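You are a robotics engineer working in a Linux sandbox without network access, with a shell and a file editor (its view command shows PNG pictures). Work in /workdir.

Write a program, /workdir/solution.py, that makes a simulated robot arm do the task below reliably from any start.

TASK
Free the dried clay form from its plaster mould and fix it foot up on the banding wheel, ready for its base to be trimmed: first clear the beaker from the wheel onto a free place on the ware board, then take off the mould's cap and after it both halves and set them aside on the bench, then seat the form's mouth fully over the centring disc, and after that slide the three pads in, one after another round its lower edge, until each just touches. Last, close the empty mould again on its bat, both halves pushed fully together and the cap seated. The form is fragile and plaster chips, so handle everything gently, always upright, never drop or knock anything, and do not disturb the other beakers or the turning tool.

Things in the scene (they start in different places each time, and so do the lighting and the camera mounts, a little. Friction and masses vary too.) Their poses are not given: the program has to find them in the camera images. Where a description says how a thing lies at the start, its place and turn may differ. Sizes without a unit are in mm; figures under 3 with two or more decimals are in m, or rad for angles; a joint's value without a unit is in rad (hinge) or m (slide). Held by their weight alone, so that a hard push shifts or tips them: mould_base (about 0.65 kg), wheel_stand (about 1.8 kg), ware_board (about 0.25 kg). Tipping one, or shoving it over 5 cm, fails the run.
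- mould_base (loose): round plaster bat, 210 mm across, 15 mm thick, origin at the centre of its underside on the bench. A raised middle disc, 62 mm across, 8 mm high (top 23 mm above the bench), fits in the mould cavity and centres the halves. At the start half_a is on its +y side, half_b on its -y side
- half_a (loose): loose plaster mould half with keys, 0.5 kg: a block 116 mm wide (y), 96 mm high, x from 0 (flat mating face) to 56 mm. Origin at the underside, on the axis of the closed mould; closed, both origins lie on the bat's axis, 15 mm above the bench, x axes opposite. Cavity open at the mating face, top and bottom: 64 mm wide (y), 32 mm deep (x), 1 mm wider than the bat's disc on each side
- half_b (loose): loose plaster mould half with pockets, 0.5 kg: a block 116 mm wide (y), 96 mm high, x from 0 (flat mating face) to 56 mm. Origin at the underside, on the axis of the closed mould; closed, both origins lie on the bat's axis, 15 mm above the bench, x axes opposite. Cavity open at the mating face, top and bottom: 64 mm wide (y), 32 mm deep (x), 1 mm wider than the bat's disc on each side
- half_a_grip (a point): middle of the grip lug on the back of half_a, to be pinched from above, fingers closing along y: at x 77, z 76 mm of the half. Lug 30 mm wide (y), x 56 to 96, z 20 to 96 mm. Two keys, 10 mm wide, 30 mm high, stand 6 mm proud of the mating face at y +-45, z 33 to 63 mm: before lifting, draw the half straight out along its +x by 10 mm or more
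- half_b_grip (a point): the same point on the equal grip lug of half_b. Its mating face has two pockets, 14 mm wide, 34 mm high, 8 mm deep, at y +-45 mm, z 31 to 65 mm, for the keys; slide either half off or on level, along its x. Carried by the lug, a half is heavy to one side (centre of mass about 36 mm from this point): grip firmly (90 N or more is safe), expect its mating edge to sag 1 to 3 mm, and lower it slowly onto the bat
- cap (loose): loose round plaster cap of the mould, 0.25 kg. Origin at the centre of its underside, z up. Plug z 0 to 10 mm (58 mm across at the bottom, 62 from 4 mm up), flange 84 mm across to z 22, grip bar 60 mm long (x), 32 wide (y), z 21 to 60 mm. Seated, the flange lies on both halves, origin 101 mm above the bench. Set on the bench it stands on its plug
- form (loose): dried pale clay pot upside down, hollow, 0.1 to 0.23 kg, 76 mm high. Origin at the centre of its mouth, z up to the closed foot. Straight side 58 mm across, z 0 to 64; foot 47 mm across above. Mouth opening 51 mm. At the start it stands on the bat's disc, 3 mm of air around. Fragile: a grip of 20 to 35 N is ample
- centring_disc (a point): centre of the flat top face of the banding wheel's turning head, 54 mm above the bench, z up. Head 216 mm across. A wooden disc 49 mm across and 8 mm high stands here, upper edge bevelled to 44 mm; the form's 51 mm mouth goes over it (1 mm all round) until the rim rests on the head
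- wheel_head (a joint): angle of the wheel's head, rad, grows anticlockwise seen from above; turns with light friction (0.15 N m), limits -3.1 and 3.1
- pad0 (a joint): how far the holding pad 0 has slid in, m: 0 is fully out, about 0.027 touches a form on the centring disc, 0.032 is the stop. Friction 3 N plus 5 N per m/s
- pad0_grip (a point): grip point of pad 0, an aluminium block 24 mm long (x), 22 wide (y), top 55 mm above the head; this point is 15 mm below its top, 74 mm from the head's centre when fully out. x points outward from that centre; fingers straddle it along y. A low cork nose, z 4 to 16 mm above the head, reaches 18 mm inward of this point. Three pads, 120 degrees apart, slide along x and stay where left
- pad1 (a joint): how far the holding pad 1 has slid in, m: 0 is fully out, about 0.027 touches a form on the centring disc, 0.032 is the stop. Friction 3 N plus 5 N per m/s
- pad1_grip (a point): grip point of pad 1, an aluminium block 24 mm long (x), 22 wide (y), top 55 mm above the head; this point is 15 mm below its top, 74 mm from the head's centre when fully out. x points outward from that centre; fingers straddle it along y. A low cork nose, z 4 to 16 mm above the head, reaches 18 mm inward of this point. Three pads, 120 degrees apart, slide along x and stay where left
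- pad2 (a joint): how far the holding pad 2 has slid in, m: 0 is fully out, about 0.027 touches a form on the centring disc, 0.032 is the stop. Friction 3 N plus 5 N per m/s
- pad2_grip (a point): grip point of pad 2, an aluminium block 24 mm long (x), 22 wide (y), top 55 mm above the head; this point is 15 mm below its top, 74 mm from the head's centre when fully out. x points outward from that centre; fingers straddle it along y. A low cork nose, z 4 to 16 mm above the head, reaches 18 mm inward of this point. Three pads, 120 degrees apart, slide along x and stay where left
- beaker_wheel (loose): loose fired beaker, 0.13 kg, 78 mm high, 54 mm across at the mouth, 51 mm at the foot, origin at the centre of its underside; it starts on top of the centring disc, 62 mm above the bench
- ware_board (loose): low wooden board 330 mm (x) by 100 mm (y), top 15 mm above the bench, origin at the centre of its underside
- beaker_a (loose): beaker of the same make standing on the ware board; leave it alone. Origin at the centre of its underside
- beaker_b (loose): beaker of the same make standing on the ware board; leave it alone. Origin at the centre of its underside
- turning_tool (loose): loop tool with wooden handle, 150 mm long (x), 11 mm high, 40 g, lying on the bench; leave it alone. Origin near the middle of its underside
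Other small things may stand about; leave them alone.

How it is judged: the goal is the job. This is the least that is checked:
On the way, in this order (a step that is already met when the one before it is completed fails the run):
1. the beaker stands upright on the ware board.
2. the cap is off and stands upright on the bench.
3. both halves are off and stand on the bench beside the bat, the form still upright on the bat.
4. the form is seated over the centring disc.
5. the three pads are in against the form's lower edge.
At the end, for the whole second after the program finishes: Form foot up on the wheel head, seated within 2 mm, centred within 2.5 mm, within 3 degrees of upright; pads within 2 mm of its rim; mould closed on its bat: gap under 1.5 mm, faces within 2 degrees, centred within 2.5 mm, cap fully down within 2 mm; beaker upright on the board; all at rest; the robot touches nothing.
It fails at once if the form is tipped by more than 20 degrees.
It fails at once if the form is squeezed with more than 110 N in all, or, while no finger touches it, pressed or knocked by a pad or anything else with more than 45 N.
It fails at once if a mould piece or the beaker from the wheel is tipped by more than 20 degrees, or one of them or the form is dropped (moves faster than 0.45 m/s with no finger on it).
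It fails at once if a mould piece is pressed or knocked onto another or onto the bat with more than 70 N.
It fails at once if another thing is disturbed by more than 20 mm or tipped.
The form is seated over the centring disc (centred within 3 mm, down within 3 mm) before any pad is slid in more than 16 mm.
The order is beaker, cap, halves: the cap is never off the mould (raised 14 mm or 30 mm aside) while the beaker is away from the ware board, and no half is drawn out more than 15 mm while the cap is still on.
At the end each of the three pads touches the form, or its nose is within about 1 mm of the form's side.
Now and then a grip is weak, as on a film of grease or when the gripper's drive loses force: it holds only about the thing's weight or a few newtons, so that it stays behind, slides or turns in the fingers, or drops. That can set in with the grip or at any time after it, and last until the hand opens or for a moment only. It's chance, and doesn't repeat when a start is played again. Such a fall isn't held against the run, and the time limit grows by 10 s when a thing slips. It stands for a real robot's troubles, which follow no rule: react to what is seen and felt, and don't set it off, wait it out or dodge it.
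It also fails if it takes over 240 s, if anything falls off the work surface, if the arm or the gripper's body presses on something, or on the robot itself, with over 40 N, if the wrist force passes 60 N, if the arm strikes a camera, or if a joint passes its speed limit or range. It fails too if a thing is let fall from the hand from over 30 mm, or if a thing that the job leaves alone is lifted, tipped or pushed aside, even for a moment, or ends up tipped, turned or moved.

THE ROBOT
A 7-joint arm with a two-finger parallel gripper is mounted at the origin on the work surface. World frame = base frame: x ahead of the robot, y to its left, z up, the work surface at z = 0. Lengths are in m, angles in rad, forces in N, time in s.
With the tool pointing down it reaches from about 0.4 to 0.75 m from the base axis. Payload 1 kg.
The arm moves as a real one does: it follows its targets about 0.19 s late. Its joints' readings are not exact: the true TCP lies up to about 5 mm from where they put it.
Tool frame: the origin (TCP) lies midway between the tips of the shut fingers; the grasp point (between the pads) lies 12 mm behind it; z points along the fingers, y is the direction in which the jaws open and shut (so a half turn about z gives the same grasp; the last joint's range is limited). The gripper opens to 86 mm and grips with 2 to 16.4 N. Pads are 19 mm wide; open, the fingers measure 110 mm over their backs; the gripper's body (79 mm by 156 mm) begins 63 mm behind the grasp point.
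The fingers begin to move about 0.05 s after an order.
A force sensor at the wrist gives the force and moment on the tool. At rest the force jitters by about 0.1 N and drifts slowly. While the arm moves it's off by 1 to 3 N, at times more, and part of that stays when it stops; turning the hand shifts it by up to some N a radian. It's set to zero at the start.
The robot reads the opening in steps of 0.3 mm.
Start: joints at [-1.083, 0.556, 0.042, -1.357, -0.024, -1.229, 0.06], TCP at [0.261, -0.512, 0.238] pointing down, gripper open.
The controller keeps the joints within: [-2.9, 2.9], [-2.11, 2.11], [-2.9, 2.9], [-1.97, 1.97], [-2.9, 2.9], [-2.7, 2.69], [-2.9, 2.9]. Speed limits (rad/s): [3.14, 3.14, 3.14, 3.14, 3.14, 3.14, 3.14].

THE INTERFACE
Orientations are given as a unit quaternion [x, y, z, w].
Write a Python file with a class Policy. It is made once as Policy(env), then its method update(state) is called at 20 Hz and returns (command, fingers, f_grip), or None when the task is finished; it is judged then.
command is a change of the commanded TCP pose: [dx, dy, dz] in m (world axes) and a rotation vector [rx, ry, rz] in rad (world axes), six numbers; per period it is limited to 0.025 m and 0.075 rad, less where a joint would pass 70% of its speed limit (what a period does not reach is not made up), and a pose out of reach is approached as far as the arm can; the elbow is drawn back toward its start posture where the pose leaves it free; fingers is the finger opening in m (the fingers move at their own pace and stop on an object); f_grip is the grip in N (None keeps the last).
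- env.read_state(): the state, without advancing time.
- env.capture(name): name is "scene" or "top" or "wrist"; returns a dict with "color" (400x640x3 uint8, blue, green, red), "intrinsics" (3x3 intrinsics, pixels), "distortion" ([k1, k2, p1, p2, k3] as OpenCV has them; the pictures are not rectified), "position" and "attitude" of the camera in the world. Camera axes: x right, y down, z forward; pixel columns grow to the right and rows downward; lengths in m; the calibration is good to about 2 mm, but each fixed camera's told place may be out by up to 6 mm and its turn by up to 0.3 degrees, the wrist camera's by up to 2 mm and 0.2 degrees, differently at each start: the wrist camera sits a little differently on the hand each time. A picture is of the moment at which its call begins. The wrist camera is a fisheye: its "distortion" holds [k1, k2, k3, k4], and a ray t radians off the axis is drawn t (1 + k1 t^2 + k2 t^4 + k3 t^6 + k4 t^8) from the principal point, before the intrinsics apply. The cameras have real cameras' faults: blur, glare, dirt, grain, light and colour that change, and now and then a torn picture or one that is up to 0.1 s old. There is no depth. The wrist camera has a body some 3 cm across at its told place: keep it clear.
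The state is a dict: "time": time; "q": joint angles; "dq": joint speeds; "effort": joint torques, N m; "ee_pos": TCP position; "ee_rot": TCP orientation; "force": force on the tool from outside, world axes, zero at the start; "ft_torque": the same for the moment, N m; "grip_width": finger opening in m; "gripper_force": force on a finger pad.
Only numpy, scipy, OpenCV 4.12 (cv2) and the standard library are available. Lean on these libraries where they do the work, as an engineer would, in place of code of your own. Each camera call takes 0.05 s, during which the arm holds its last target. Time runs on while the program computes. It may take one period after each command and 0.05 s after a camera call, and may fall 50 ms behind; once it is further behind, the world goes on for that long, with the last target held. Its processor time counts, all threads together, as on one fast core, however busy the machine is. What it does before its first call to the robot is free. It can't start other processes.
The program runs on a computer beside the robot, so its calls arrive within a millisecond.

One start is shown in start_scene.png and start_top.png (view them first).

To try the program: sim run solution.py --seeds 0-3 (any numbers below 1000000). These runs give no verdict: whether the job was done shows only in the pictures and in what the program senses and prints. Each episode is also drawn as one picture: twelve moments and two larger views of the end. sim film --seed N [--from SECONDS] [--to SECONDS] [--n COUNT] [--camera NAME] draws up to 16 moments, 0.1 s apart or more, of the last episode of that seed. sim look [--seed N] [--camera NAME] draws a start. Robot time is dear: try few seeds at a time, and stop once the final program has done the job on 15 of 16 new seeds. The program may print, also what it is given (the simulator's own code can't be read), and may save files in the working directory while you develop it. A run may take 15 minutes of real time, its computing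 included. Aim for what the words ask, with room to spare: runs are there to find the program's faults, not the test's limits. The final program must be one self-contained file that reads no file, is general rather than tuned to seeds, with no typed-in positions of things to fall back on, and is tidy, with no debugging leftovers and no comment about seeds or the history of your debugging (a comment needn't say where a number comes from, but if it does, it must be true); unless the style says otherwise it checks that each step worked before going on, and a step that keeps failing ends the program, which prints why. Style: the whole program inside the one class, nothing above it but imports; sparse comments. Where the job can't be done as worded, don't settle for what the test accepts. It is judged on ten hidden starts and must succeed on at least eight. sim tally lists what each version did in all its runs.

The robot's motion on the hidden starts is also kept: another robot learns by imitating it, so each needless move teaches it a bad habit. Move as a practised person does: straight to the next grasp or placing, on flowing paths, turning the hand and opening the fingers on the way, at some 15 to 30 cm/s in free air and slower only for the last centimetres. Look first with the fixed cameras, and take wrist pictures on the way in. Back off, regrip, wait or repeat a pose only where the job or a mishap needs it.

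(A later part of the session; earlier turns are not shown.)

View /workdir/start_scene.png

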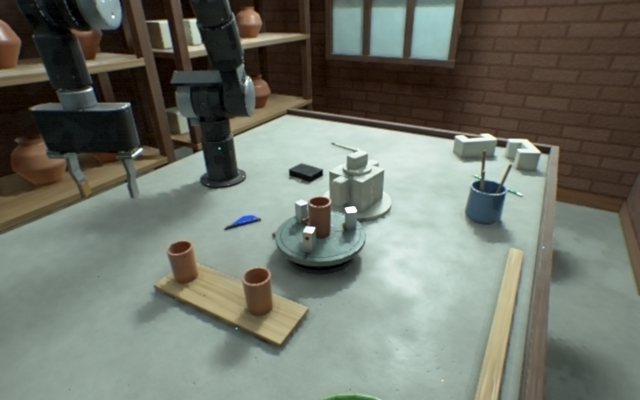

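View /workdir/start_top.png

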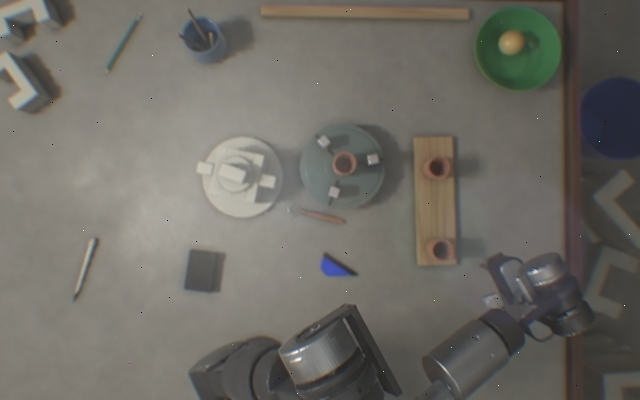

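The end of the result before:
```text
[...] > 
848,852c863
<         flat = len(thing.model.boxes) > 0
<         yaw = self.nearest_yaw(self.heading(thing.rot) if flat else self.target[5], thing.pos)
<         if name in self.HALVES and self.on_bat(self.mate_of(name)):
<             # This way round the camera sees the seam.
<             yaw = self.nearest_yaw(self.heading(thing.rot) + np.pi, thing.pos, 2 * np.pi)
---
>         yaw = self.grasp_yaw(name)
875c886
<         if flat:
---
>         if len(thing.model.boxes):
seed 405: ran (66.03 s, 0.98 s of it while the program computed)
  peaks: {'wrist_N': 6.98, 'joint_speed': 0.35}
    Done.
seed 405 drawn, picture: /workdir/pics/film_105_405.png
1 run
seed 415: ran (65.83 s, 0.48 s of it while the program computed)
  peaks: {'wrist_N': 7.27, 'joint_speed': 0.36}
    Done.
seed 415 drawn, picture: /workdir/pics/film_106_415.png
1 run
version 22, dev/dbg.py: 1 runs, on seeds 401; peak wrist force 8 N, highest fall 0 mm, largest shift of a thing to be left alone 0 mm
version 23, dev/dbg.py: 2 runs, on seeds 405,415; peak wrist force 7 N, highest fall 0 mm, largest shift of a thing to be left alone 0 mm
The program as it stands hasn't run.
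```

```bash
cd /workdir/dev && export OPENBLAS_NUM_THREADS=1; cat show.py | head -70; for s in 415 405; do python3 show.py $s push; done; python3 show.py 415 phase
```

```text
import sys; sys.path.insert(0,'/workdir')
from u import *
import solution
np.set_printoptions(suppress=True,linewidth=220,precision=1,floatmode='fixed')
def run(s,images=True):
    import glob,os
    if not os.path.exists(f'/workdir/data/r{s}.pkl'):
        o={'log':[],'pic':[],'ev':[]}
        for f in sorted(glob.glob(f'/workdir/data/r{s}.pkl.*')):
            f=open(f,'rb')
            while f.peek(1): k,v=pickle.load(f); o[k].append(v)
        return o['log'],o['pic'],o['ev']
    log,pics,ev=pickle.load(open(f'/workdir/data/r{s}.pkl','rb'))
    if images:
        for k in range(0,len(pics),60):
            for c,im in zip(pics[k:],pickle.load(open(f'/workdir/data/r{s}.pkl.{k//60}','rb'))): c['shot']['color']=im
    return log,pics,ev
_p=solution.Policy(None); _d=load(0); _p.make_view(_d['wrist'][0],_d['state']); BR=_p.bracket
def pol(pic):
    p=solution.Policy(None); p.mount=pic['mount'].copy(); p.bracket=BR
    for n,(sh,pos,rot,base) in pic['things'].items(): p.add(n,sh,pos,0,base); p.things[n].rot=rot.copy()
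    v=p.make_view(pic['shot'],pic['st'])
    if pic.get('rel') and v.hand:
        p.held=solution.Record(name=pic['held'],pos=pic['rel'][0].copy(),rot=pic['rel'][1].copy()); p.carry_along(v.hand)
    return p,v
def draw(p,v,k=3,names=None):
    im=cv2.resize(v.color,None,fx=k,fy=k,interpolation=cv2.INTER_CUBIC)
    for n in names or p.things:
        g,o=p.split([n]); r=p.outline(v,g,o)
        if len(r):
            for q in (p.project(v,r[:,:3])+.5)*k-.5: cv2.circle(im,(int(round(q[0])),int(round(q[1]))),1,(0,0,255),-1)
    return im
def sheet(ims,n,f='a'):
    ims=ims+[ims[0]*0]*(-len(ims)%n)
    cv2.imwrite(f'/workdir/pics/{f}.png',np.vstack([np.hstack(ims[i:i+n]) for i in range(0,len(ims),n)]))
if __name__=='__main__':
    s,mode=sys.argv[1:3]; log,pics,ev=run(s,mode=='pics'); a=[float(x) for x in sys.argv[3:]]
    if mode=='phase':
        w=None
        for l in log:
            if l['where']!=w: w=l['where']; print('%.2f'%l['time'],w,l['held'],l['ee_pos']*1e3,'%.0f'%np.degrees(l['sent'][5]),l['force'],'%.1f'%(l['grip_width']*1e3))
        print('cpu',sorted([round(l['cpu'],3) for l in log])[-12:])
    if mode=='log':
        for l in [l for l in log if a[0]<=l['time']<=a[1]][::int(a[2]) if len(a)>2 else 1]:
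            print('%.2f'%l['time'],l['where'].split('/')[-1],l['ee_pos']*1e3,(l['sent'][:3]-l['ee_pos'])*1e3,'F',l['force'],'T',l['ft_torque']*100,'w%.1f'%(l['grip_width']*1e3),'g%.1f'%l['gripper_force'])
    if mode in('hold','push'):
        for e in ev:
            if e[1]==mode and (not a or a[0]<=e[0]<=a[1]): print('%.2f'%e[0],*e[2:])
    if mode=='ev':
        for e in ev:
            if not a or a[0]<=e[0]<=a[1]: print('%.2f'%e[0],*e[1:])
    if mode=='pics':
        ims=[]
        for t in a:
            i=int(np.argmin([abs(c['st']['time']-t) for c in pics])); p,v=pol(pics[i]); im=draw(p,v)[270:960,570:1410]
            cv2.putText(im,'%d %.2f'%(i,pics[i]['st']['time']),(10,30),0,1,(255,0,0),2); ims.append(im)
        sheet(ims,3)
6.73 beaker 1.0 True
13.58 cap 0.4 True
18.98 half_a 0.5 True
25.28 half_b 0.6 True
32.33 form -1.2 True
35.78 None -0.1 True
39.03 None -0.3 True
41.83 None 3.3 True
47.23 half_b -0.1 True
49.23 None 1.4 True
54.68 half_a 0.3 True
57.48 None 0.1 True
63.48 cap -0.4 True
7.43 beaker 1.4 True
14.78 cap 0.1 True
20.23 half_a 0.2 True
26.28 half_b 0.3 True
32.93 form -1.4 True
36.08 None 1.1 True
39.28 None 0.6 True
42.33 None 0.8 True
47.18 half_b 0.4 True
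49.38 None -0.5 True
54.73 half_a 0.9 True
57.43 None 1.5 True
63.68 cap 0.5 True
0.00  None [ 260.2 -508.8  235.5] -63 [0.0 0.0 0.0] 85.6
0.98 pick/travel None [ 260.3 -508.7  235.5] -63 [-0.1 -0.1  0.3] 85.6
3.43 pick None [ 554.0 -199.8  122.4] -37 [-0.2 -0.2 -0.3] 77.9
3.48 pick/settle None [ 554.1 -199.9  119.4] -37 [ 0.8  0.4 -0.3] 77.9
3.68 pick None [ 553.9 -201.7  115.7] -37 [ 0.6  0.1 -0.0] 66.2
3.93 put_on_board/lower/travel beaker [ 552.8 -200.8  115.4] -37 [ 0.2  0.2 -0.6] 53.3
6.13 put_on_board/lower/push beaker [ 616.4 -418.6   84.5] -38 [ 0.2 -0.0 -1.5] 53.3
6.73 put_on_board/release/pause None [ 612.7 -418.9   68.8] -38 [-0.4  0.9  1.3] 53.3
6.93 pick/travel None [ 612.1 -420.0   68.4] -38 [-0.3  0.1 -0.1] 71.1
10.08 pick None [513.3 121.2 140.4] -90 [-0.3  0.2  0.2] 56.1
10.13 pick/settle None [513.0 121.0 136.8] -90 [-0.4  0.1 -0.3] 56.1
10.38 pick None [511.8 122.8 130.0] -90 [-0.4  0.3 -0.2] 44.0
10.58 put_aside/lower/travel cap [511.7 124.8 129.5] -90 [0.1 0.0 0.3] 32.3
12.93 put_aside/lower/push cap [682.0 232.4  40.0] -90 [-0.3  0.3 -3.0] 32.3
13.58 put_aside/release/pause None [681.2 232.2  29.0] -90 [-1.3  0.2  0.6] 32.3
13.78 pick/travel None [682.3 232.3  28.5] -90 [-0.3  0.3 -0.2] 50.2
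15.63 pick None [509.7 195.6  63.7] -89 [-0.2 -0.1 -0.5] 53.9
15.68 pick/settle None [509.2 195.3  60.2] -89 [-0.4 -0.1 -0.3] 53.9
15.83 pick None [509.8 195.2  56.2] -89 [-0.6  0.3 -0.1] 43.1
16.08 put_aside/free_half half_a [510.0 194.9  56.0] -89 [-0.1  0.4 -0.7] 29.9
16.48 put_aside/lower/travel half_a [508.9 194.8  56.1] -89 [ 0.6  0.9 -4.3] 29.9
18.33 put_aside/lower/push half_a [517.1 310.4  50.6] -89 [-0.3  0.4 -6.0] 29.9
18.98 put_aside/release/pause None [517.3 312.5  41.5] -89 [-0.3  0.4 -2.8] 29.9
19.18 pick/travel None [517.9 312.7  41.9] -89 [ 0.0 -0.1  0.3] 48.0
21.53 pick None [513.0  51.4  61.8] -89 [-0.9 -0.6 -0.3] 53.9
21.58 pick/settle None [513.2  51.4  59.2] -89 [-0.9  0.3 -0.6] 53.9
21.73 pick None [513.9  51.5  55.8] -89 [-0.2  0.1  0.0] 43.1
21.98 put_aside/free_half half_b [514.1  51.4  55.6] -89 [ 0.4  0.7 -2.7] 29.9
22.23 put_aside/lower/travel half_b [513.5  51.0  55.7] -89 [ 0.2  0.5 -3.1] 29.9
24.58 put_aside/lower/push half_b [ 707.4 -102.8   50.1] -89 [-0.4  0.2 -5.2] 29.9
25.28 put_aside/release/pause None [ 709.8 -102.5   41.2] -89 [ 0.1 -0.2 -2.4] 29.9
25.48 pick/travel None [ 709.8 -102.2   40.6] -89 [-0.5  0.3 -0.0] 48.0
27.93 pick None [512.3 123.6  65.0] -89 [-0.7  0.0 -0.5] 81.9
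27.98 pick/settle None [511.7 123.6  61.7] -89 [-0.4  0.1 -0.4] 81.9
28.13 pick None [511.7 123.8  57.6] -89 [-0.2  0.2  0.2] 71.1
28.33 seat_form/insert/lower/travel form [511.9 123.7  57.4] -89 [-0.2  0.1  0.5] 58.5
31.08 seat_form/insert/lower/push form [ 556.0 -202.3  110.0] -89 [-0.9  0.4 -1.7] 58.5
32.33 seat_form/release/pause None [ 554.3 -202.7   88.5] -89 [-1.1  0.9  3.1] 58.5
32.53 slide_pad/travel None [ 553.9 -202.8   87.7] -89 [-0.5  0.2  0.2] 76.7
34.18 slide_pad/settle None [ 482.2 -133.5  100.2] -133 [-1.2  1.0 -0.6] 0.6
34.23 slide_pad/push None [ 481.6 -133.5   96.5] -133 [-0.7  0.8  0.1] 0.6
35.78 slide_pad/pause None [ 506.1 -157.7   88.2] -133 [-2.2  6.3  2.8] 0.6
35.93 slide_pad/travel None [ 506.1 -157.9   88.0] -133 [-2.3  5.7  4.4] 0.6
37.43 slide_pad/settle None [ 533.1 -302.7   96.6] -103 [-0.4 -0.2  0.4] 0.6
37.48 slide_pad/push None [ 533.2 -302.8   93.8] -103 [-0.9  0.2 -0.2] 0.6
39.03 slide_pad/pause None [ 541.3 -268.7   88.3] -103 [-2.6 -4.2 -2.7] 0.6
39.18 slide_pad/travel None [ 541.9 -267.6   88.3] -103 [-1.8 -3.2 -3.1] 0.6
40.63 slide_pad/settle None [ 653.6 -171.3   98.1] -73 [ 0.6  0.5 -0.4] 0.6
40.68 slide_pad/push None [ 655.2 -169.9   95.8] -73 [0.1 0.0 0.1] 0.6
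41.83 slide_pad/pause None [ 621.2 -179.1   89.0] -73 [ 4.0  4.2 -0.2] 0.3
41.98 close_mould/pick/travel None [ 619.9 -181.0   89.3] -73 [ 2.6  2.2 -3.2] 0.6
43.63 close_mould/pick None [ 709.1 -102.2   47.3] -89 [-0.5 -0.1 -0.6] 53.9
43.68 close_mould/pick/settle None [ 709.3 -102.6   44.8] -89 [ 0.0  0.0 -0.2] 53.9
43.83 close_mould/pick None [ 709.5 -102.2   41.3] -89 [-0.3  0.4  0.1] 43.1
44.08 close_mould/close_half/free_half half_b [ 709.8 -102.3   41.2] -89 [ 0.1  0.4 -0.1] 29.9
44.73 close_mould/close_half/lower/travel half_b [ 708.0 -100.4   41.6] -89 [-0.4 -0.0 -3.4] 29.9
46.53 close_mould/close_half/lower/push half_b [522.8  21.8  66.4] -89 [-1.0  0.5 -4.1] 29.9
47.23 close_mould/close_half/release/pause None [514.8  24.8  55.8] -89 [-1.2  0.6 -1.2] 29.9
47.43 close_mould/close_half/push None [515.2  24.5  55.2] -89 [-1.0  0.2  0.1] 32.6
49.23 close_mould/close_half/pause None [513.9  58.5  55.6] -89 [-1.3 -5.2  4.3] 33.0
49.43 close_mould/pick/travel None [513.3  59.7  54.6] -89 [-1.3  1.0 -0.1] 47.7
51.78 close_mould/pick None [516.7 312.5  46.3] -89 [-0.3  0.3 -0.3] 53.9
51.83 close_mould/pick/settle None [516.2 312.2  43.4] -89 [-0.7  0.1 -0.2] 53.9
51.93 close_mould/pick None [516.7 312.6  41.1] -89 [-0.5  0.1  0.4] 45.0
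52.18 close_mould/close_half/free_half half_a [517.2 312.7  40.7] -89 [-0.0  0.2  0.0] 29.9
52.58 close_mould/close_half/lower/travel half_a [516.2 312.4  40.8] -89 [ 0.7  0.3 -3.4] 29.9
53.98 close_mould/close_half/lower/push half_a [509.1 229.6  63.0] -89 [-0.7 -0.6 -5.6] 29.9
54.68 close_mould/close_half/release/pause None [508.2 223.0  55.6] -89 [-1.2  0.8  2.3] 29.9
54.88 close_mould/close_half/push None [509.1 222.2  54.9] -89 [-0.6 -0.1  0.2] 32.6
57.48 close_mould/close_half/pause None [511.4 189.0  55.1] -89 [-1.0  6.0  4.2] 33.0
57.68 pick/travel None [508.3 188.9  54.2] -89 [-2.0  1.9 -0.3] 47.7
59.48 pick None [679.8 231.2  35.8] -90 [-0.1  0.5 -0.6] 56.1
59.53 pick/settle None [680.2 231.1  32.8] -90 [-0.7 -0.2 -0.2] 56.1
59.93 pick None [682.1 231.6  28.6] -90 [-0.4  0.5  0.1] 44.0
60.18 seat_cap/insert/lower/travel cap [681.8 231.7  28.5] -90 [-1.4  0.1  0.6] 32.0
62.28 seat_cap/insert/lower/push cap [513.8 124.8 153.7] -90 [-0.6  0.5 -2.8] 32.0
63.48 seat_cap/release/pause None [512.3 124.9 129.0] -90 [-0.8  0.1  0.2] 32.0
63.68 travel None [512.3 124.7 129.1] -90 [-0.6  0.0  0.5] 50.2
64.33  None [512.4 125.7 187.3] -90 [-0.3  0.4  0.8] 53.9
cpu [0.055, 0.056, 0.057, 0.057, 0.057, 0.057, 0.058, 0.059, 0.065, 0.067, 0.076, 1.039]
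```

```bash
cd /workdir/dev && export OPENBLAS_NUM_THREADS=1; python3 show.py 415 log 40.5 42.3; echo; python3 show.py 415 log 37.4 39.3;  echo; python3 show.py 415 log 34.2 36.1; for s in 102 103 204 324 325 401; do echo $s $(python3 show.py $s push | grep None | awk '{print $3}'); done
```

```text
40.53 travel [ 650.6 -172.8  105.2] [  1.8   3.4 -16.2] F [ 0.1  0.8 -0.3] T [1.8 0.5 0.8] w0.6 g0.0
40.58 travel [ 651.9 -172.2  101.0] [  0.4   2.9 -12.3] F [ 0.3 -0.1 -0.1] T [1.6 0.7 0.5] w0.6 g0.0
40.63 settle [ 653.6 -171.3   98.1] [-1.4  2.2 -9.4] F [ 0.6  0.5 -0.4] T [-0.4 -1.1 -0.3] w0.6 g0.0
40.68 push [ 655.2 -169.9   95.8] [-5.6  1.0 -8.9] F [0.1 0.0 0.1] T [ 2.0 -2.8  1.4] w0.6 g0.0
40.73 push [ 655.5 -168.5   93.7] [-8.1 -1.8 -6.8] F [-0.3  0.1  0.1] T [ 5.9 -2.7  1.0] w0.6 g0.0
40.78 push [ 654.9 -168.1   91.9] [-9.8 -3.3 -5.0] F [0.2 0.4 0.3] T [ 4.7 -2.8  1.3] w0.6 g0.0
40.83 push [ 653.4 -168.7   90.4] [-10.7  -3.3  -2.7] F [-0.5 -0.1  0.5] T [ 3.6 -0.7  0.5] w0.6 g0.0
40.88 push [ 651.4 -169.5   88.9] [-11.1  -3.2  -0.3] F [-0.5  0.3  0.8] T [ 4.1 -2.1 -0.2] w0.6 g0.0
40.93 push [ 648.9 -170.4   86.7] [-11.0  -3.0   3.3] F [-0.0  0.1  0.7] T [-0.2 -1.9 -0.3] w0.6 g0.0
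40.98 push [ 645.5 -170.9   84.1] [-9.9 -3.7  6.5] F [-0.3  0.3 -0.1] T [-0.9 -1.6 -0.9] w0.6 g0.0
41.03 push [ 642.2 -170.6   82.8] [-8.8 -5.3  7.8] F [-1.0  0.0 -0.3] T [-1.8 -8.3  0.7] w0.6 g0.7
41.08 push [ 642.0 -170.5   84.2] [-10.9  -6.4   6.4] F [ 2.1  0.2 -0.9] T [  6.6 -30.5   0.9] w0.6 g0.7
41.13 push [ 641.4 -170.1   86.5] [-12.6  -7.7   3.6] F [ 2.8  0.5 -1.3] T [ 14.2 -52.0   2.0] w0.6 g1.4
41.18 push [ 640.4 -170.1   88.1] [-13.9  -8.7   1.1] F [ 4.0  0.6 -2.1] T [ 12.3 -68.7   2.3] w0.6 g1.6
41.23 push [ 637.7 -170.8   88.7] [-13.3  -8.7   0.1] F [ 2.9  1.0 -2.4] T [ 12.1 -65.3   3.3] w0.6 g1.7
41.28 push [ 634.6 -171.8   88.8] [-11.5  -8.1  -0.1] F [ 3.1  1.5 -2.5] T [ 27.8 -59.7   3.2] w0.6 g1.7
41.33 push [ 631.5 -172.9   88.8] [-9.4 -7.2 -0.1] F [ 2.3  2.0 -1.2] T [ 43.1 -52.1   1.3] w0.6 g1.6
41.38 push [ 629.1 -173.7   88.8] [-7.6 -6.5 -0.1] F [ 2.1  2.7 -1.5] T [ 52.0 -46.6   0.4] w0.6 g1.6
41.43 push [ 627.1 -174.5   88.8] [-6.0 -5.9 -0.0] F [ 2.0  3.2 -1.0] T [ 58.9 -45.0   0.7] w0.6 g1.6
41.48 push [ 625.4 -175.4   88.8] [-4.8 -4.9 -0.1] F [ 1.8  3.4 -0.9] T [ 61.8 -43.0   1.0] w0.6 g1.6
41.53 push [ 624.2 -176.6   88.9] [-4.1 -3.3 -0.3] F [ 1.8  3.0 -1.0] T [ 59.6 -43.6   2.0] w0.6 g1.6
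41.58 push [ 623.1 -177.7   89.0] [-3.6 -1.8 -0.4] F [ 2.0  2.9 -0.7] T [ 61.4 -44.4   0.5] w0.6 g1.6
41.63 push [ 622.2 -178.5   89.0] [-3.1 -0.9 -0.4] F [ 2.0  3.3 -0.2] T [ 61.3 -42.0  -2.2] w0.6 g1.5
41.68 push [ 621.5 -178.9   89.0] [-2.8 -0.5 -0.4] F [2.1 3.7 0.0] T [ 62.7 -41.8  -3.3] w0.6 g1.5
41.73 push [ 621.3 -179.0   89.0] [-3.0 -0.5 -0.4] F [ 2.7  3.7 -0.0] T [ 68.6 -51.6  -3.1] w0.6 g1.9
41.78 push [ 621.2 -179.0   89.0] [-3.3 -0.6 -0.5] F [3.3 3.8 0.1] T [ 72.5 -64.1  -4.3] w0.3 g2.2
41.83 pause [ 621.2 -179.1   89.0] [ 6.4  2.3 -0.3] F [ 4.0  4.2 -0.2] T [ 79.3 -75.9  -3.4] w0.3 g2.6
41.88 pause [ 621.0 -179.4   89.1] [ 6.6  2.6 -0.3] F [ 4.3  3.8 -0.6] T [ 70.4 -80.9  -3.1] w0.3 g2.7
41.93 pause [ 620.4 -180.2   89.0] [ 7.1  3.4 -0.3] F [ 3.8  3.5 -0.2] T [ 65.8 -70.6  -2.9] w0.3 g2.4
41.98 travel [ 619.9 -181.0   89.3] [7.6 4.2 0.7] F [ 2.6  2.2 -3.2] T [ 38.6 -58.8  -3.0] w0.6 g1.8
42.03 travel [ 620.1 -181.8   90.4] [7.4 5.0 3.0] F [ 0.5  1.2 -1.0] T [ 19.9 -20.4   0.2] w0.6 g0.6
42.08 travel [ 621.0 -183.2   91.9] [6.6 6.5 6.4] F [-0.3 -0.1  0.8] T [ 1.3  0.8 -0.5] w0.6 g0.0
42.13 travel [ 622.6 -184.1   92.6] [ 5.0  7.3 11.6] F [ 0.3 -0.4  0.6] T [-2.7 -3.5  0.8] w0.6 g0.0
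42.18 travel [ 623.1 -183.4   93.3] [ 4.5  6.6 17.1] F [-0.3 -0.2 -0.3] T [-0.1 -1.6  1.1] w0.6 g0.0
42.23 travel [ 623.6 -181.9   94.9] [ 4.7  5.8 21.3] F [-0.2  0.2 -0.3] T [0.9 1.0 2.2] w0.6 g0.0
42.28 travel [ 624.6 -180.3   96.9] [ 6.2  6.5 24.2] F [0.2 0.0 0.2] T [ 1.9 -3.5  1.6] w0.6 g0.0

37.43 settle [ 533.1 -302.7   96.6] [-0.5 -1.2 -8.3] F [-0.4 -0.2  0.4] T [-2.0 -2.5  1.7] w0.6 g0.0
37.48 push [ 533.2 -302.8   93.8] [-0.3  1.4 -7.2] F [-0.9  0.2 -0.2] T [ 0.4 -0.4  2.4] w0.6 g0.0
37.53 push [ 533.7 -303.0   91.9] [-0.5  4.0 -5.4] F [-0.7  0.2 -0.3] T [ 1.2 -0.2  1.9] w0.6 g0.0
37.58 push [ 534.3 -303.1   90.9] [-0.9  6.7 -4.1] F [-0.4  0.2  0.4] T [ 1.3 -0.4  2.9] w0.6 g0.0
37.63 push [ 535.0 -303.4   90.2] [-1.5  9.5 -3.0] F [-0.1  0.3  0.1] T [-0.3 -1.7  2.9] w0.6 g0.0
37.68 push [ 534.9 -303.4   89.5] [-0.7 11.9 -1.9] F [-0.1 -0.4  0.3] T [-1.4 -3.0  1.2] w0.6 g0.0
37.73 push [ 534.1 -302.0   88.6] [ 1.3 12.8 -0.5] F [-0.6 -0.4  0.5] T [-3.3  3.0  2.4] w0.6 g0.0
37.78 push [ 534.2 -299.1   87.4] [ 2.0 12.3  1.4] F [-0.4  0.1  0.1] T [ 1.0 -1.4  0.6] w0.6 g0.0
37.83 push [ 534.5 -295.5   86.4] [ 2.7 11.0  3.1] F [-0.4  0.9 -0.2] T [1.2 1.3 2.3] w0.6 g0.0
37.88 push [ 534.7 -293.4   86.1] [ 3.1 11.4  3.6] F [-1.0 -2.4  0.1] T [-48.7  19.2   6.0] w0.6 g1.5
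37.93 push [ 534.7 -293.1   86.1] [ 3.7 13.5  3.6] F [-0.5 -2.5  0.1] T [-48.4  -0.8   4.1] w0.6 g1.4
37.98 push [ 534.8 -292.5   86.1] [ 4.2 15.3  3.5] F [-0.2 -4.2  0.1] T [-64.3  -2.7   2.1] w0.6 g1.6
38.03 push [ 535.3 -289.8   86.2] [ 4.2 14.7  3.5] F [-0.1 -3.7 -2.3] T [-70.7 -10.1   4.5] w0.6 g1.7
38.08 push [ 536.2 -285.6   86.2] [ 3.7 11.9  3.4] F [-0.2 -3.1 -3.4] T [-67.7  -8.1   3.3] w0.6 g1.7
38.13 push [ 537.1 -281.4   86.3] [3.1 8.7 3.1] F [ 0.0 -2.5 -3.3] T [-62.8  -3.8   3.1] w0.6 g1.7
38.18 push [ 537.6 -278.3   86.9] [2.8 6.1 2.3] F [-0.8 -2.5 -3.3] T [-61.1   3.6   2.9] w0.6 g1.6
38.23 push [ 538.0 -276.2   87.5] [2.5 4.5 1.3] F [-1.3 -2.8 -2.6] T [-57.3   9.6   3.3] w0.6 g1.6
38.28 push [ 538.4 -274.8   88.0] [2.2 3.5 0.6] F [-1.3 -2.7 -2.9] T [-55.9  13.7   3.3] w0.6 g1.6
38.33 push [ 538.7 -273.8   88.2] [2.0 2.8 0.2] F [-1.8 -2.5 -2.7] T [-54.6  17.9   4.8] w0.6 g1.5
38.38 push [ 538.9 -272.9   88.2] [1.9 2.3 0.1] F [-1.9 -2.5 -2.4] T [-53.8  23.2   4.7] w0.6 g1.5
38.43 push [ 539.0 -272.2   88.2] [1.8 2.0 0.1] F [-2.1 -2.5 -2.1] T [-51.2  29.1   5.2] w0.6 g1.5
38.48 push [ 539.1 -271.7   88.2] [1.8 2.0 0.1] F [-2.4 -2.3 -1.8] T [-50.7  33.9   6.8] w0.6 g1.5
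38.53 push [ 539.2 -271.4   88.2] [1.8 2.0 0.1] F [-2.5 -2.3 -1.7] T [-50.1  37.6   6.0] w0.6 g1.5
38.58 push [ 539.3 -271.0   88.2] [1.8 2.0 0.1] F [-2.6 -2.5 -1.5] T [-49.2  43.9   6.5] w0.6 g1.5
38.63 push [ 539.4 -270.6   88.2] [1.8 2.0 0.1] F [-3.0 -2.3 -1.4] T [-48.1  47.9   5.6] w0.6 g1.6
38.68 push [ 539.4 -270.5   88.2] [1.9 2.3 0.1] F [-3.4 -2.8 -1.6] T [-56.8  54.0   6.3] w0.6 g1.8
38.73 push [ 539.4 -270.5   88.2] [2.0 2.6 0.1] F [-3.6 -3.1 -1.6] T [-59.8  56.1   5.9] w0.6 g1.9
38.78 push [ 539.5 -270.4   88.3] [2.0 3.0 0.1] F [-3.6 -3.4 -1.9] T [-66.9  60.4   6.6] w0.6 g2.1
38.83 push [ 539.5 -270.3   88.3] [2.1 3.2 0.1] F [-3.9 -4.0 -1.8] T [-75.3  65.1   7.2] w0.6 g2.4
38.88 push [ 539.7 -270.1   88.3] [1.8 3.5 0.1] F [-3.6 -3.7 -2.1] T [-75.3  59.4   6.7] w0.6 g2.3
38.93 push [ 540.3 -269.8   88.3] [1.1 3.6 0.0] F [-3.1 -4.1 -2.0] T [-79.1  52.2   6.6] w0.6 g2.4
38.98 push [ 540.8 -269.2   88.3] [0.4 3.5 0.0] F [-3.2 -4.1 -2.5] T [-80.1  45.1   6.6] w0.6 g2.4
39.03 pause [ 541.3 -268.7   88.3] [-2.1 -6.3 -0.0] F [-2.6 -4.2 -2.7] T [-82.2  38.5   5.8] w0.6 g2.4
39.08 pause [ 541.6 -268.2   88.3] [-2.4 -6.8 -0.0] F [-2.2 -4.4 -3.1] T [-87.3  32.0   6.6] w0.6 g2.5
39.13 pause [ 541.8 -267.7   88.3] [-2.5 -7.3 -0.0] F [-2.1 -3.9 -3.3] T [-82.7  30.1   5.7] w0.6 g2.3
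39.18 travel [ 541.9 -267.6   88.3] [-2.6 -7.4  1.3] F [-1.8 -3.2 -3.1] T [-70.4  26.5   4.5] w0.6 g2.0
39.23 travel [ 541.9 -267.7   88.3] [-2.6 -7.3  4.9] F [-1.1 -1.4 -1.9] T [-36.4  14.2   3.9] w0.6 g1.0
39.28 travel [ 541.8 -267.7   88.5] [-2.6 -7.3 10.0] F [-0.2 -0.2 -0.5] T [-9.3 -0.7  1.9] w0.6 g0.2

34.23 push [ 481.6 -133.5   96.5] [ -0.5  -1.8 -10.0] F [-0.7  0.8  0.1] T [ 0.3 -0.3  2.4] w0.6 g0.0
34.28 push [ 481.2 -133.7   93.8] [ 1.9 -3.2 -7.3] F [-0.3  0.7 -0.1] T [ 0.5 -1.6  3.6] w0.6 g0.0
34.33 push [ 480.6 -134.0   91.9] [ 4.6 -4.3 -5.4] F [-0.8  0.9  0.3] T [1.4 2.8 2.7] w0.6 g0.0
34.38 push [ 480.9 -134.4   90.5] [ 6.1 -5.6 -3.6] F [-0.2  1.3  0.6] T [ 2.3 -1.6  2.9] w0.6 g0.0
34.43 push [ 480.8 -135.1   89.0] [ 8.2 -6.4 -1.0] F [-0.2  0.8  0.3] T [ 0.7 -2.9  2.5] w0.6 g0.0
34.48 push [ 479.8 -135.5   87.0] [11.5 -7.1  2.0] F [-1.2  0.5  0.1] T [1.5 6.5 2.8] w0.6 g0.0
34.53 push [ 481.4 -136.7   86.1] [11.6 -7.9  3.6] F [-1.0  0.8 -0.5] T [1.3 1.5 2.6] w0.6 g0.0
34.58 push [ 484.4 -138.2   86.6] [10.1 -8.4  2.8] F [-0.5  0.6 -0.0] T [-0.4 -2.1  3.2] w0.6 g0.0
34.63 push [ 487.1 -139.8   87.6] [ 8.9 -8.8  1.2] F [-0.6  0.5  0.3] T [-0.4 -2.2  3.2] w0.6 g0.0
34.68 push [ 489.2 -141.2   88.3] [ 8.6 -9.2  0.1] F [-0.8  1.0 -0.9] T [25.0 20.8  5.1] w0.6 g1.2
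34.73 push [ 489.3 -141.4   88.2] [ 10.3 -10.8   0.2] F [-3.3  3.2  2.2] T [46.8 42.4  3.9] w0.6 g1.6
34.78 push [ 491.0 -143.0   88.2] [ 10.1 -10.6   0.2] F [-3.6  3.3  2.6] T [42.1 42.3  5.2] w0.6 g1.7
34.83 push [ 493.7 -145.5   88.2] [ 8.5 -9.1  0.2] F [-2.6  2.9  2.4] T [50.8 27.8  4.6] w0.6 g1.7
34.88 push [ 496.1 -147.7   88.2] [ 6.8 -7.6  0.2] F [-2.7  3.6  2.1] T [50.8 26.2  5.9] w0.6 g1.6
34.93 push [ 498.0 -149.4   88.2] [ 5.3 -6.3  0.2] F [-2.4  3.5  1.7] T [52.7 27.2  5.9] w0.6 g1.6
34.98 push [ 499.8 -151.1   88.2] [ 3.9 -5.0  0.2] F [-1.5  4.0  2.4] T [56.3 22.4  6.1] w0.6 g1.6
35.03 push [ 501.2 -152.4   88.2] [ 2.7 -3.9  0.3] F [-1.5  3.8  2.3] T [58.7 18.8  7.2] w0.6 g1.6
35.08 push [ 502.2 -153.3   88.2] [ 2.0 -3.3  0.2] F [-1.4  3.9  1.9] T [60.6 17.8  7.3] w0.6 g1.5
35.13 push [ 502.9 -154.0   88.2] [ 1.6 -2.9  0.2] F [-1.5  4.2  1.9] T [62.9 13.3  6.8] w0.6 g1.5
35.18 push [ 503.5 -154.5   88.2] [ 1.3 -2.7  0.2] F [-1.4  4.5  1.8] T [64.3 12.9  7.4] w0.6 g1.5
35.23 push [ 503.9 -154.9   88.2] [ 1.2 -2.5  0.2] F [-1.2  4.7  1.3] T [66.2 12.6  7.6] w0.6 g1.5
35.28 push [ 504.3 -155.2   88.2] [ 1.1 -2.4  0.2] F [-1.2  4.7  1.0] T [68.4 11.2  7.4] w0.6 g1.5
35.33 push [ 504.7 -155.6   88.2] [ 1.1 -2.4  0.2] F [-1.0  4.7  0.9] T [70.0  8.0  6.9] w0.6 g1.5
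35.38 push [ 505.0 -155.9   88.2] [ 1.0 -2.3  0.2] F [-0.9  4.7  0.8] T [71.7  7.8  7.3] w0.6 g1.5
35.43 push [ 505.3 -156.2   88.2] [ 1.0 -2.3  0.2] F [-0.7  4.9  0.9] T [74.9  5.5  8.4] w0.6 g1.5
35.48 push [ 505.6 -156.5   88.2] [ 1.0 -2.3  0.2] F [-0.6  5.1  0.7] T [79.6  5.2  7.5] w0.6 g1.6
35.53 push [ 505.8 -156.7   88.2] [ 1.1 -2.3  0.2] F [-0.9  5.2  0.9] T [79.8  6.4  7.4] w0.6 g1.6
35.58 push [ 506.0 -157.0   88.2] [ 1.3 -2.2  0.2] F [-0.9  5.3  1.2] T [83.4  5.9  7.6] w0.6 g1.7
35.63 push [ 506.1 -157.3   88.2] [ 1.5 -2.2  0.2] F [-1.1  5.6  1.6] T [89.9 12.1  7.6] w0.6 g2.0
35.68 push [ 506.0 -157.5   88.2] [ 1.9 -2.2  0.2] F [-1.4  6.0  1.8] T [94.4 17.3  9.1] w0.6 g2.2
35.73 push [ 506.0 -157.6   88.2] [ 2.2 -2.3  0.2] F [-1.9  6.1  2.4] T [99.0 23.4  7.8] w0.6 g2.4
35.78 pause [ 506.1 -157.7   88.2] [-5.1  4.7  0.1] F [-2.2  6.3  2.8] T [101.1  27.2   7.7] w0.6 g2.5
35.83 pause [ 506.2 -157.8   88.2] [-5.2  4.7  0.1] F [-2.6  6.7  3.5] T [107.9  33.8   7.6] w0.6 g2.8
35.88 pause [ 506.2 -157.8   88.2] [-5.2  4.7  0.1] F [-2.8  6.5  3.6] T [106.9  34.8   9.0] w0.6 g2.8
35.93 travel [ 506.1 -157.9   88.0] [-5.1  4.8  1.6] F [-2.3  5.7  4.4] T [89.7 30.6  7.5] w0.6 g2.4
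35.98 travel [ 505.3 -158.7   87.0] [-4.3  5.7  6.2] F [-1.3  3.3  1.8] T [50.5  6.8  6.5] w0.6 g1.1
36.03 travel [ 503.8 -160.3   86.2] [-2.8  7.3 12.3] F [-0.5  0.7 -0.2] T [-0.3 -3.3  3.4] w0.6 g0.0
36.08 travel [ 501.9 -161.1   86.9] [-0.9  8.0 18.2] F [-0.9  0.3 -0.2] T [-2.8  3.1  3.4] w0.6 g0.0
102 -0.8 0.8 2.2 -0.6 0.7
103 0.2 1.7 1.8 0.6 0.8
204 -0.5 1.0 1.7 1.0 0.3
324 1.0 0.3 -0.2 0.6 0.8
325 -1.4 1.7 1.3 -0.5 0.2
401 0.1 0.3 0.3 -0.1 -0.1
```

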